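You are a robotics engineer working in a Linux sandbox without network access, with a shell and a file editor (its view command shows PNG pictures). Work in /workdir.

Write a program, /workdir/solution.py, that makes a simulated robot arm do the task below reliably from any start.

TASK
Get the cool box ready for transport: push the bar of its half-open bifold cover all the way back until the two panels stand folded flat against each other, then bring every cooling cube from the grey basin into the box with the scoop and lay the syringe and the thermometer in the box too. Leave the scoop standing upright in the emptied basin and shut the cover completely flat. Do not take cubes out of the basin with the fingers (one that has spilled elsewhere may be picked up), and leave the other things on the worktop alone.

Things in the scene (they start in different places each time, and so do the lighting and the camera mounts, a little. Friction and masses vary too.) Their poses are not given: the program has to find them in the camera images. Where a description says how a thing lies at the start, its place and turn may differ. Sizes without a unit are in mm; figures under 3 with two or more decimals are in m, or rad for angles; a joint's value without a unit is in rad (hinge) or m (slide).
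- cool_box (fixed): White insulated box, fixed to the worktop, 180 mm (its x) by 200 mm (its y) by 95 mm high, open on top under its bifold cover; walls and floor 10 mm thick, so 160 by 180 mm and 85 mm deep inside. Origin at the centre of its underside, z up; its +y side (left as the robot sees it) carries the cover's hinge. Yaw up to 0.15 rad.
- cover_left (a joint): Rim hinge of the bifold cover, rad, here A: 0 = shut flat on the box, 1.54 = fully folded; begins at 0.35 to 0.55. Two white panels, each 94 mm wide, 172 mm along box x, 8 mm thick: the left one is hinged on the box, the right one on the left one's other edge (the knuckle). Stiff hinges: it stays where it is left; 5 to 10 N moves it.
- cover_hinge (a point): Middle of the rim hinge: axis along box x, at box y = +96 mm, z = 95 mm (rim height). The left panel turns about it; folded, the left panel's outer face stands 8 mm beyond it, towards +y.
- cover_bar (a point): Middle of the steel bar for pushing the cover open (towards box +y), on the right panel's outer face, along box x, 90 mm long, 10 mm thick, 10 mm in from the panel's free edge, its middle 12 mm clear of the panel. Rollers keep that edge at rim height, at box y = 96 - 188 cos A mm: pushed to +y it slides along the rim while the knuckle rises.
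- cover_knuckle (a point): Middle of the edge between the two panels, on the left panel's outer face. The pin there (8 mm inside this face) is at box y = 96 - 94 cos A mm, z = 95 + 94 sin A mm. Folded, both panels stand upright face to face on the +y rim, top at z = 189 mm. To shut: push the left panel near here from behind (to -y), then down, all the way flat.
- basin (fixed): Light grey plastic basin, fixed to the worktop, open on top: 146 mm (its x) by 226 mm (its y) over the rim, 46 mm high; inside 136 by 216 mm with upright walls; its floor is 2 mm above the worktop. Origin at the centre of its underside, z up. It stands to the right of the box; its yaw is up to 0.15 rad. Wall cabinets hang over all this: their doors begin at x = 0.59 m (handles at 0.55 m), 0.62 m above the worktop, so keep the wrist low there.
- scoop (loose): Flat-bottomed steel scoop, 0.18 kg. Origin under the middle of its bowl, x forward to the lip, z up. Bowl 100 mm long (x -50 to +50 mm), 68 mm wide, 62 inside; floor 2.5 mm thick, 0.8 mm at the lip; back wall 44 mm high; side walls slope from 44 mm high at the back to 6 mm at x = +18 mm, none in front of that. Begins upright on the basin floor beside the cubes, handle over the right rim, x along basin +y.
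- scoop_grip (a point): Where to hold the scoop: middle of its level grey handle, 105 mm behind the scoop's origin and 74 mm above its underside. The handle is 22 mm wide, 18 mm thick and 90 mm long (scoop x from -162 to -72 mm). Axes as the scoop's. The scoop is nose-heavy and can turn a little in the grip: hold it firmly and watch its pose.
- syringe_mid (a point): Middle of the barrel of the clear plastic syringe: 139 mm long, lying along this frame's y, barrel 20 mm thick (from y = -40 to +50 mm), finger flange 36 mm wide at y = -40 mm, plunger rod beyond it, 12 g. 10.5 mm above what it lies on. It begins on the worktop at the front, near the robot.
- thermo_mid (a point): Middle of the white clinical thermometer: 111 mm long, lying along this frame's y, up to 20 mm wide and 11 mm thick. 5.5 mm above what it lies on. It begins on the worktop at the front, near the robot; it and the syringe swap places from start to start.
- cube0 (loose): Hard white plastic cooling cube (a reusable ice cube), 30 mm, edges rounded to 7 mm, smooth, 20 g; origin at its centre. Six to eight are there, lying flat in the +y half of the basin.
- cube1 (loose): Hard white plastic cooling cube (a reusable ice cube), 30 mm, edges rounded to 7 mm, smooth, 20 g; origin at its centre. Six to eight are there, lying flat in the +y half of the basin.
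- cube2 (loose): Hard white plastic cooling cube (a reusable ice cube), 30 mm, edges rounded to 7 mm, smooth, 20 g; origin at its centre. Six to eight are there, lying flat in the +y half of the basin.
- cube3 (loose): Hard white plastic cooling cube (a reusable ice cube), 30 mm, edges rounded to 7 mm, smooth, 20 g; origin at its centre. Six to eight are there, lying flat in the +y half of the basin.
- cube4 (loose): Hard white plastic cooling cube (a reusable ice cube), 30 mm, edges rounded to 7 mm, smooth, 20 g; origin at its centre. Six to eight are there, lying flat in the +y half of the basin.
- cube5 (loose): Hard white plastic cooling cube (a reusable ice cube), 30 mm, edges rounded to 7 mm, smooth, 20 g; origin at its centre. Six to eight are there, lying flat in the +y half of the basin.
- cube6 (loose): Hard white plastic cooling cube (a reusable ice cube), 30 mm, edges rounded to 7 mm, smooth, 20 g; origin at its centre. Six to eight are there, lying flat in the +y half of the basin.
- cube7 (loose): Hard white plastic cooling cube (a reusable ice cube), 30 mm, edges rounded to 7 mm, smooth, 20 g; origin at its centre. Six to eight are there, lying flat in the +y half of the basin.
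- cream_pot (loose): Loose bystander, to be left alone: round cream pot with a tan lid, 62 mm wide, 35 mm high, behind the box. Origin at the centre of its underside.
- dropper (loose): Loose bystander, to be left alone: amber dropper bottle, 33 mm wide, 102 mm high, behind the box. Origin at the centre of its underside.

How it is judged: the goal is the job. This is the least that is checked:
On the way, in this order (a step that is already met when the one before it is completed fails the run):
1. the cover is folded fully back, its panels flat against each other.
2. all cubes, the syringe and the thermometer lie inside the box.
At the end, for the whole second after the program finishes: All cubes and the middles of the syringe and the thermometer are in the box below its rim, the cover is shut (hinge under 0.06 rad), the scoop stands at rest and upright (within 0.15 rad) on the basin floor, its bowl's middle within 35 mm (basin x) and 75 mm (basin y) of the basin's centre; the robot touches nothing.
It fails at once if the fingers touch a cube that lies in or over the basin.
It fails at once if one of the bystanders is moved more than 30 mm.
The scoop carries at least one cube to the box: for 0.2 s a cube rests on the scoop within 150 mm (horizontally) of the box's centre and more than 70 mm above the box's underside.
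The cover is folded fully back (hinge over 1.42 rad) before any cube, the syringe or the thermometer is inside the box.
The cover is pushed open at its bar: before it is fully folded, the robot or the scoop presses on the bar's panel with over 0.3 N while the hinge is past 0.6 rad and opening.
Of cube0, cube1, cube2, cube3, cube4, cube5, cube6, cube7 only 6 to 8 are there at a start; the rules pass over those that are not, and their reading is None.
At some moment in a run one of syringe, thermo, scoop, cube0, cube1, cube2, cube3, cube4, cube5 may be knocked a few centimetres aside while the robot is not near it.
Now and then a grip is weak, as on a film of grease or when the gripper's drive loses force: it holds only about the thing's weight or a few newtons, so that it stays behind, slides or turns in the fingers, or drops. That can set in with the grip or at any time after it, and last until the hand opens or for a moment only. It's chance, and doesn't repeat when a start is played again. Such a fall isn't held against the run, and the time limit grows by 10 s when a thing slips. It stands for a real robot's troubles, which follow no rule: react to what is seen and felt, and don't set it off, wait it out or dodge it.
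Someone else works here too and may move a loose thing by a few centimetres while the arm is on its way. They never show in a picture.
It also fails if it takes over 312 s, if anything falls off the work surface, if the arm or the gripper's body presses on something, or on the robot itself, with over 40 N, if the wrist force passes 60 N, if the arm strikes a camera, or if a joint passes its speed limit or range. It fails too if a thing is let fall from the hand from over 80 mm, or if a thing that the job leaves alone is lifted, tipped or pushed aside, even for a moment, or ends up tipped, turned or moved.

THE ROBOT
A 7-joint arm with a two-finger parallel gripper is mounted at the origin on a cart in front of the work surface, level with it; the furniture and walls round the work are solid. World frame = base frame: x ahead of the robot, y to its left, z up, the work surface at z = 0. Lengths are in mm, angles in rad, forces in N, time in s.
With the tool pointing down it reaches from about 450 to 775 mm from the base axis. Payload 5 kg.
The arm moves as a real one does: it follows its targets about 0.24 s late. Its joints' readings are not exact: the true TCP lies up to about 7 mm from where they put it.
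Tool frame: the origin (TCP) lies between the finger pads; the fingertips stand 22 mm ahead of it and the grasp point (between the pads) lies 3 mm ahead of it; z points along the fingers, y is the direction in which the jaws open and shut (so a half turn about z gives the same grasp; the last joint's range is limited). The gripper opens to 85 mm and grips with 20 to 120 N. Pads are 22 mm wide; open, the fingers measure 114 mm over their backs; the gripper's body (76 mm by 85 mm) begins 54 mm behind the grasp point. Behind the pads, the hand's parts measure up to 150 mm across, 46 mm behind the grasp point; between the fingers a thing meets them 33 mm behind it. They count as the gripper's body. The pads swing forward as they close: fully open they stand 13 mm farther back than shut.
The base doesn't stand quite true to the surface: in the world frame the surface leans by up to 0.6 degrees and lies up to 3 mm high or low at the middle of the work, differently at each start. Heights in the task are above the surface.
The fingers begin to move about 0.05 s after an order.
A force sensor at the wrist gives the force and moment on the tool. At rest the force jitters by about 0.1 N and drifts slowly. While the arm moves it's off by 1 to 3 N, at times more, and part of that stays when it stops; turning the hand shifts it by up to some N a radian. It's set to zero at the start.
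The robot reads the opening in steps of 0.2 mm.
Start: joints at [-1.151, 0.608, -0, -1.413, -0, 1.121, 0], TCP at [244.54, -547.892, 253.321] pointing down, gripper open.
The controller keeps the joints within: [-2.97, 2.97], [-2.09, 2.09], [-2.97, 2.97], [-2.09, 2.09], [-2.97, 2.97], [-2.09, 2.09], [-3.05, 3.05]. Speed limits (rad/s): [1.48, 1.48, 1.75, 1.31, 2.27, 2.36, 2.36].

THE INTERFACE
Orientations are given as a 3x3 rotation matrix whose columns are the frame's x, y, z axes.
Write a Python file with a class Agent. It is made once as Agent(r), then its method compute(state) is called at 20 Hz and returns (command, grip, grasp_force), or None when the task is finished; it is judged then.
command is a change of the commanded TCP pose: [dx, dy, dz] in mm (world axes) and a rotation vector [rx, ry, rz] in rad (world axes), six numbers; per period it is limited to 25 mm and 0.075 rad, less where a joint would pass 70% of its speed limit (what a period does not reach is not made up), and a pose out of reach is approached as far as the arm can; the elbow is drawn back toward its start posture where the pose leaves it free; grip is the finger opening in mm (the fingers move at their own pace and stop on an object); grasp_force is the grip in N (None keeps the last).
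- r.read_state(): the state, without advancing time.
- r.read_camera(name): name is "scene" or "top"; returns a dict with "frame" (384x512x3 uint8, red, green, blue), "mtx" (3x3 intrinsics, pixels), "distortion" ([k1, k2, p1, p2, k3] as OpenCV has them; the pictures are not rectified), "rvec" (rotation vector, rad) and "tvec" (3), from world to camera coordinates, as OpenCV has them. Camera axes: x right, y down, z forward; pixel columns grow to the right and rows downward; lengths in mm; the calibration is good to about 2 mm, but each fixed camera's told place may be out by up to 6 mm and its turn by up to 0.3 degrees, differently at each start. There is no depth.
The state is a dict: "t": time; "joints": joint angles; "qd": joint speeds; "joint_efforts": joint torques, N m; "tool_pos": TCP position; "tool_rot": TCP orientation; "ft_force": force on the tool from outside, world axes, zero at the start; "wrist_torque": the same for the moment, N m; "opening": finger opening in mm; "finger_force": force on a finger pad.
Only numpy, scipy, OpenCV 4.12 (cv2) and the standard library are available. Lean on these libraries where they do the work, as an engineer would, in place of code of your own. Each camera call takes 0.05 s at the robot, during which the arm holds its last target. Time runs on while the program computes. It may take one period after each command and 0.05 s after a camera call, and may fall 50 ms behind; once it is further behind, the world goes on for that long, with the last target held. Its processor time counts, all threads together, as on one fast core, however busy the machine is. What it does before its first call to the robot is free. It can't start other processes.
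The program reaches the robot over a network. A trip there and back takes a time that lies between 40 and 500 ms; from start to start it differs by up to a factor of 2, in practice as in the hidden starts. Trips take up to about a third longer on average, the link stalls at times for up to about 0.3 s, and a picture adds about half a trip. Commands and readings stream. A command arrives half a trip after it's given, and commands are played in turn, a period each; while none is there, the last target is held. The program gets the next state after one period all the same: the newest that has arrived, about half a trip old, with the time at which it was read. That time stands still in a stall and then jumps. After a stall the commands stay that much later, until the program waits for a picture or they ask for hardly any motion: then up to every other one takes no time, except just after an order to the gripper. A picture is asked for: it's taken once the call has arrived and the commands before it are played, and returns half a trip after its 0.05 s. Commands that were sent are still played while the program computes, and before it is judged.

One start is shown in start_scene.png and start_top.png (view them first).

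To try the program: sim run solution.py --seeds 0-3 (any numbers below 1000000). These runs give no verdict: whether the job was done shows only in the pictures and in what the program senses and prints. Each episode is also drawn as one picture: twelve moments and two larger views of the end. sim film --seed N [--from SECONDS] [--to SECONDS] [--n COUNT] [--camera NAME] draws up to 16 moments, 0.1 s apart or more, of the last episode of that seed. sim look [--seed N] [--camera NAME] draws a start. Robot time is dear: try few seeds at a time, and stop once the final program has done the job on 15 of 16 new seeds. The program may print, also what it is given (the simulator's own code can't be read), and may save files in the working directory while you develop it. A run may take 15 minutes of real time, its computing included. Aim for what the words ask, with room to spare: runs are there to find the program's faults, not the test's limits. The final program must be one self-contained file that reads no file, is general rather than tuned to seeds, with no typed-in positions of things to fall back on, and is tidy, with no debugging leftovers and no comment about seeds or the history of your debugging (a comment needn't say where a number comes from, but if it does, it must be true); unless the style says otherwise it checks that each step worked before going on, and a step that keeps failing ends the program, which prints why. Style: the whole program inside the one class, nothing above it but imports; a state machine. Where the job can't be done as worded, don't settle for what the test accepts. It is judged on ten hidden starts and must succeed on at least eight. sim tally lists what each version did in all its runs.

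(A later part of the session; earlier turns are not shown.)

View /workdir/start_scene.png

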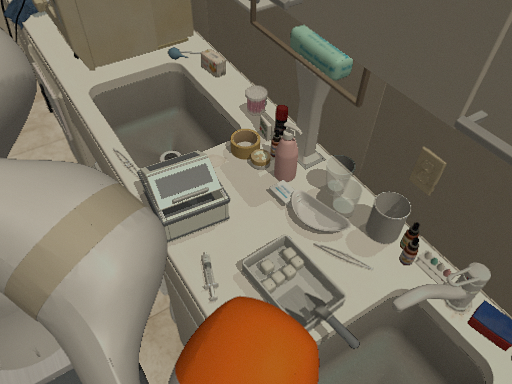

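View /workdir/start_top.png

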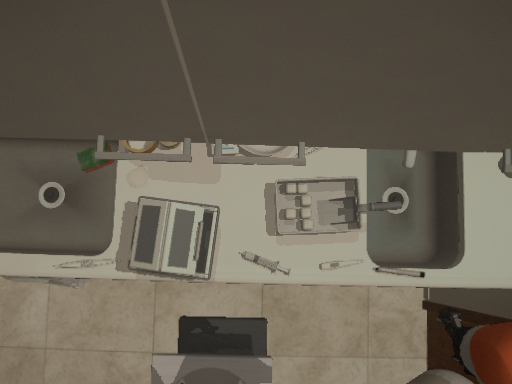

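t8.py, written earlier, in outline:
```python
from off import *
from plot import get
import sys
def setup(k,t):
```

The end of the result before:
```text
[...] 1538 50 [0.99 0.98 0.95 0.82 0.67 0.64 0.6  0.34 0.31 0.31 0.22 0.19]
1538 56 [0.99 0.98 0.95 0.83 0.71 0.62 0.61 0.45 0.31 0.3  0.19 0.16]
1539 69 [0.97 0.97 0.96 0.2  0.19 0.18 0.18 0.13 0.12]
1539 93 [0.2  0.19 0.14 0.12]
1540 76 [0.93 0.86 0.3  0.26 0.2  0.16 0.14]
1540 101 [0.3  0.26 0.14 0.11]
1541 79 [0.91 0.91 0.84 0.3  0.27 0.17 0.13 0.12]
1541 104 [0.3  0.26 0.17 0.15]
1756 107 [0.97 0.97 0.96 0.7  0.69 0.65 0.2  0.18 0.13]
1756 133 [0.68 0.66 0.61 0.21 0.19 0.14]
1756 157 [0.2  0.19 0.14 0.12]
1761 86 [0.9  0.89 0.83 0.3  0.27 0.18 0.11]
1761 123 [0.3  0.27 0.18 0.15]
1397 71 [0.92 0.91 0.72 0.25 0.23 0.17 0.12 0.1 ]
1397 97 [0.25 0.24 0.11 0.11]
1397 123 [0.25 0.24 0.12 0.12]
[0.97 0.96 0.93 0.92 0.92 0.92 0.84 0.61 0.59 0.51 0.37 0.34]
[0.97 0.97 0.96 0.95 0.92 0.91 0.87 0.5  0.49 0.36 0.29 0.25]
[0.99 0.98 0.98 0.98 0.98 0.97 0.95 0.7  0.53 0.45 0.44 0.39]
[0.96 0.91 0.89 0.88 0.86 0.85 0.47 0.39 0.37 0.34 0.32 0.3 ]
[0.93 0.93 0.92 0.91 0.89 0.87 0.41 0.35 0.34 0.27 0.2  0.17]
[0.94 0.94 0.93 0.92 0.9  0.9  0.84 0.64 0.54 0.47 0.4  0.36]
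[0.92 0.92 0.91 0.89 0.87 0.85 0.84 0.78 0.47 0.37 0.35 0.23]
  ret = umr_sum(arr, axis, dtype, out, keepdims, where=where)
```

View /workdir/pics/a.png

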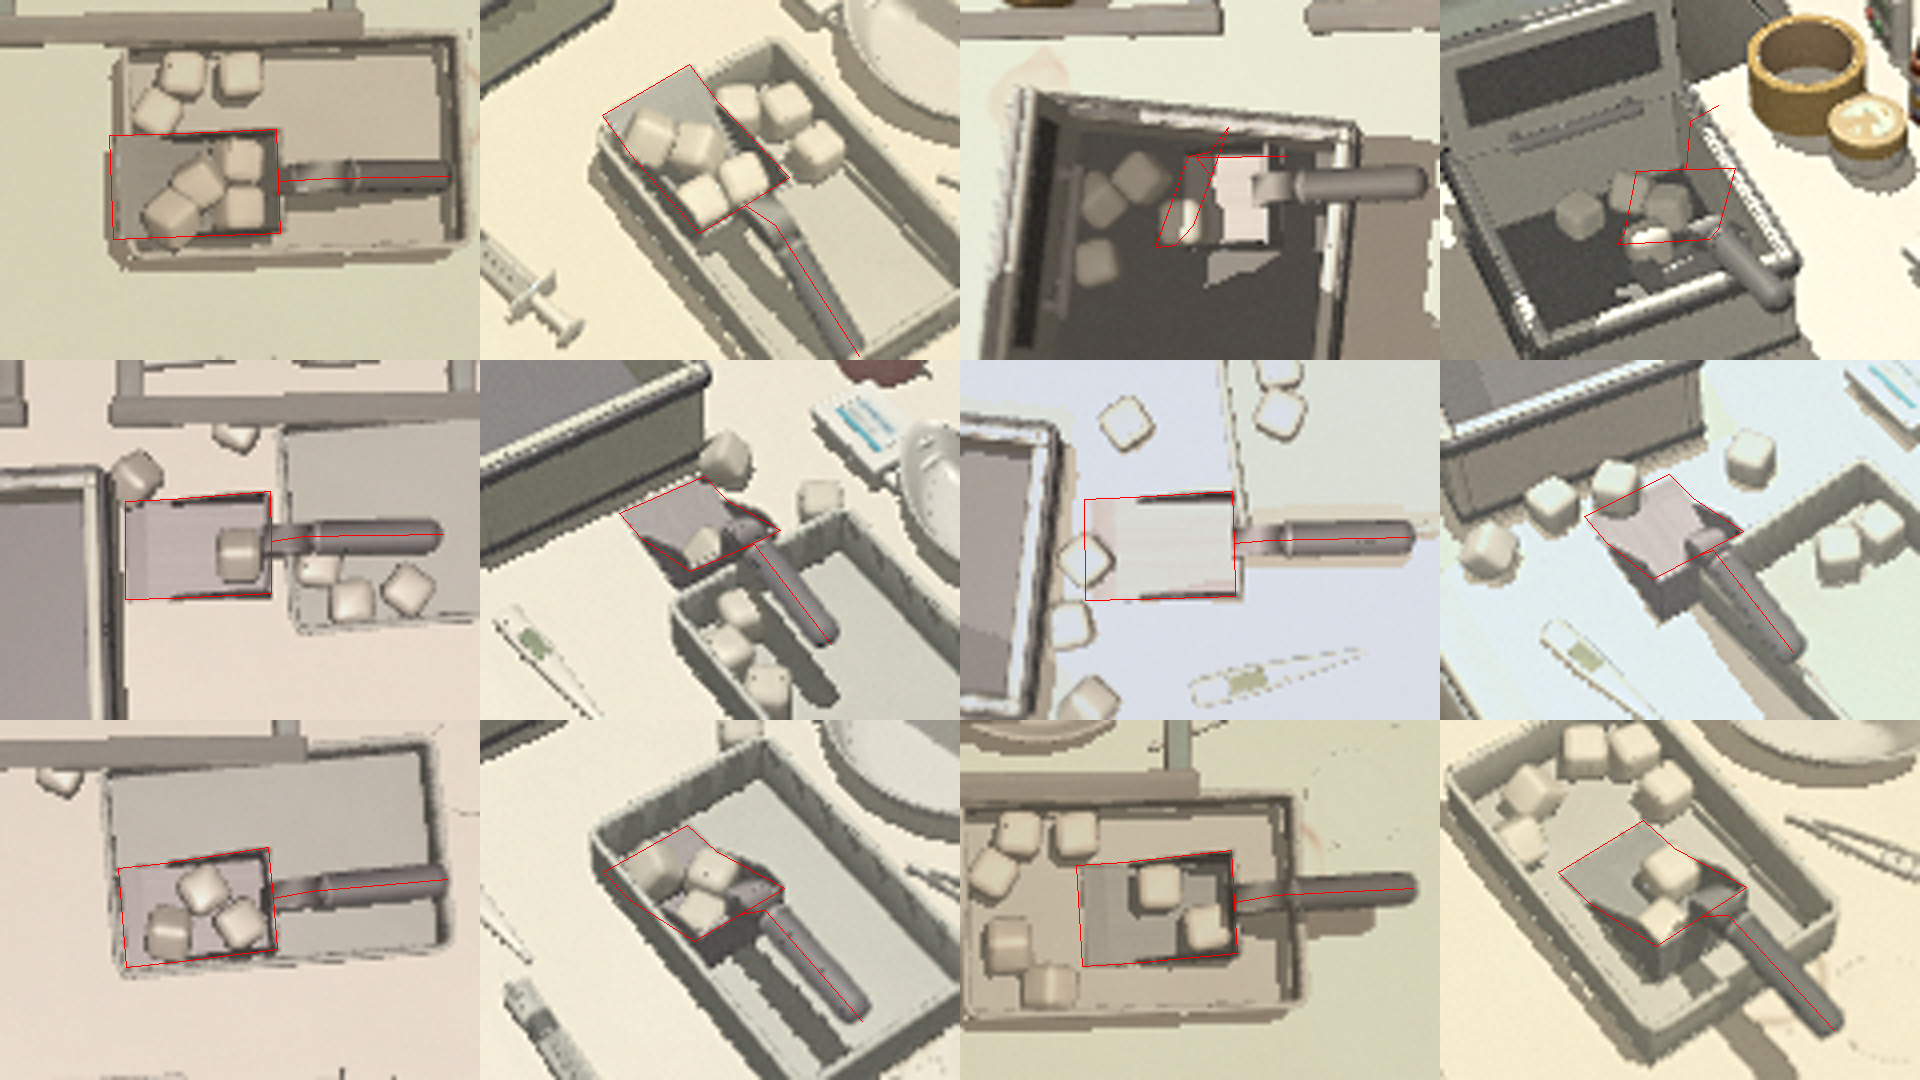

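```bash
cd /workdir; export OMP_NUM_THREADS=1; cat > t10.py <<'E'
from t8 import *
a,V=setup('1758',69.3); print(a.box)
Q=a.grid(np.arange(535,560,4.),np.arange(30,80,4.),np.arange(10,60,5.),[1.5,1.57,1.64],np.arange(-.1,.6,.08),[0])
f=lambda q:a.scoop_score(V,q,8,'fine')+a.scoop_score(V,q,8,'same')
s=a.scan(f,Q); q,_=a.refine(f,Q[s.argmax()],[3,3,3,.03,.04,.03]); 
for q in (q,np.array([547.63,89.88,53.68,1.43,.79,.26])):
    print(q,a.fallen_score(V,q[None],12,'fine'),a.fallen_score(V,q[None],4,'coarse'),[a.scoop_score([v],q[None],12,l) for v in V for l in('fine','same')],a.scoop_gap(q[None]))
P=a.fallen_poses(V[0]); print(len(P)); s=a.scan(lambda q:a.fallen_score(V,q,4,'coarse'),P); print(np.array(a.peaks(np.c_[P,s],s,8,10)))
cv2.imwrite('pics/b.png',np.hstack([cv2.resize((255*(1+v['same'][130:300,100:400])).astype(np.uint8),None,fx=3,fy=3) for v in V]))
for k,t in (('1761',135.5),('1757',70.9),('1756',169.3),('1758',69.3)):
    a,V=setup(k,t); xs, ys = np.arange(330, 720, 2.0), np.arange(a.basin[1] - 230, a.box[1] + 160, 2.0)
    m=a.spill_map(V,xs,ys).ravel(); g=a.grid(xs,ys); m[~a.on_worktop(g,10)]=0
    c=[cv2.dilate(a.cube_map(v,(0,0,0),xs,ys,27),np.ones((5,5),np.uint8)).ravel() for v in V]
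    print(k,t,[tuple(np.round(p,2).tolist()) for p in a.peaks(np.c_[g,m,c[0],c[1]],m,6,28)])
E
python3 t10.py
```

View /workdir/pics/b.png

```text
[512.31 105.78  -0.12]
[551.07  65.44  36.29   1.52   0.37  -0.  ] [0.53] [0.49] [array([0.39], dtype=float32), array([0.43], dtype=float32), array([0.18], dtype=float32), array([0.25], dtype=float32)] [8.39]
[547.63  89.88  53.68   1.43   0.79   0.26] [0.52] [0.53] [array([0.32], dtype=float32), array([0.36], dtype=float32), array([0.18], dtype=float32), array([0.09], dtype=float32)] [2.37]
7466
[[ 503.53   31.2   119.92    1.57   -0.3     0.4     0.4 ]
 [ 546.36   81.92   59.61    1.57   -0.75    0.      0.38]
 [ 533.25   49.46   90.11    1.57   -0.15    0.      0.38]
 [ 539.83 -149.29   15.14    4.71    0.15    0.      0.38]
 [ 542.85  102.38   51.68    1.44    0.6     0.4     0.38]
 [ 547.49  122.08   41.74    1.44    0.45    0.4     0.38]
 [ 551.91  140.11   34.31    1.44    0.3     0.4     0.36]
 [ 564.79   48.27   45.75    1.44    0.9     0.      0.36]]
1761 135.5 [(618.0, 4.33, 0.96, 0.7, 0.22), (602.0, -329.67, 0.79, 0.48, 0.74), (640.0, -57.67, 0.75, 0.71, 0.4), (368.0, 174.33, 0.73, -0.13, -0.2), (392.0, 190.33, 0.65, -0.13, -0.08), (608.0, -369.67, 0.63, 0.19, 0.42)]
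1757 70.9 [(400.0, 14.61, 0.89, 0.62, 0.66), (580.0, -15.39, 0.81, 0.58, 0.39), (476.0, -71.39, 0.72, 0.23, 0.16), (492.0, -179.39, 0.71, -0.42, -0.03), (448.0, 24.61, 0.71, 0.68, 0.81), (490.0, 10.61, 0.66, 0.53, 0.64)]
1756 169.3 [(584.0, -301.52, 0.6, 0.16, 0.71), (582.0, -329.52, 0.31, -0.1, 0.52), (554.0, -333.52, 0.22, -0.13, -0.35), (608.0, -317.52, 0.21, 0.07, -0.27), (556.0, -297.52, 0.19, 0.13, -0.24), (656.0, -95.52, 0.11, -0.15, 0.54)]
1758 69.3 [(546.0, -72.36, 0.63, -0.38, 0.43), (368.0, -120.36, 0.62, -0.15, 0.05), (568.0, -326.36, 0.58, -0.16, 0.02), (374.0, 165.64, 0.53, 0.04, -0.11), (388.0, -100.36, 0.53, -0.15, 0.01), (412.0, -84.36, 0.51, -0.13, 0.05)]
numpy/_core/_methods.py:134: RuntimeWarning: overflow encountered in reduce
  ret = umr_sum(arr, axis, dtype, out, keepdims, where=where)
```

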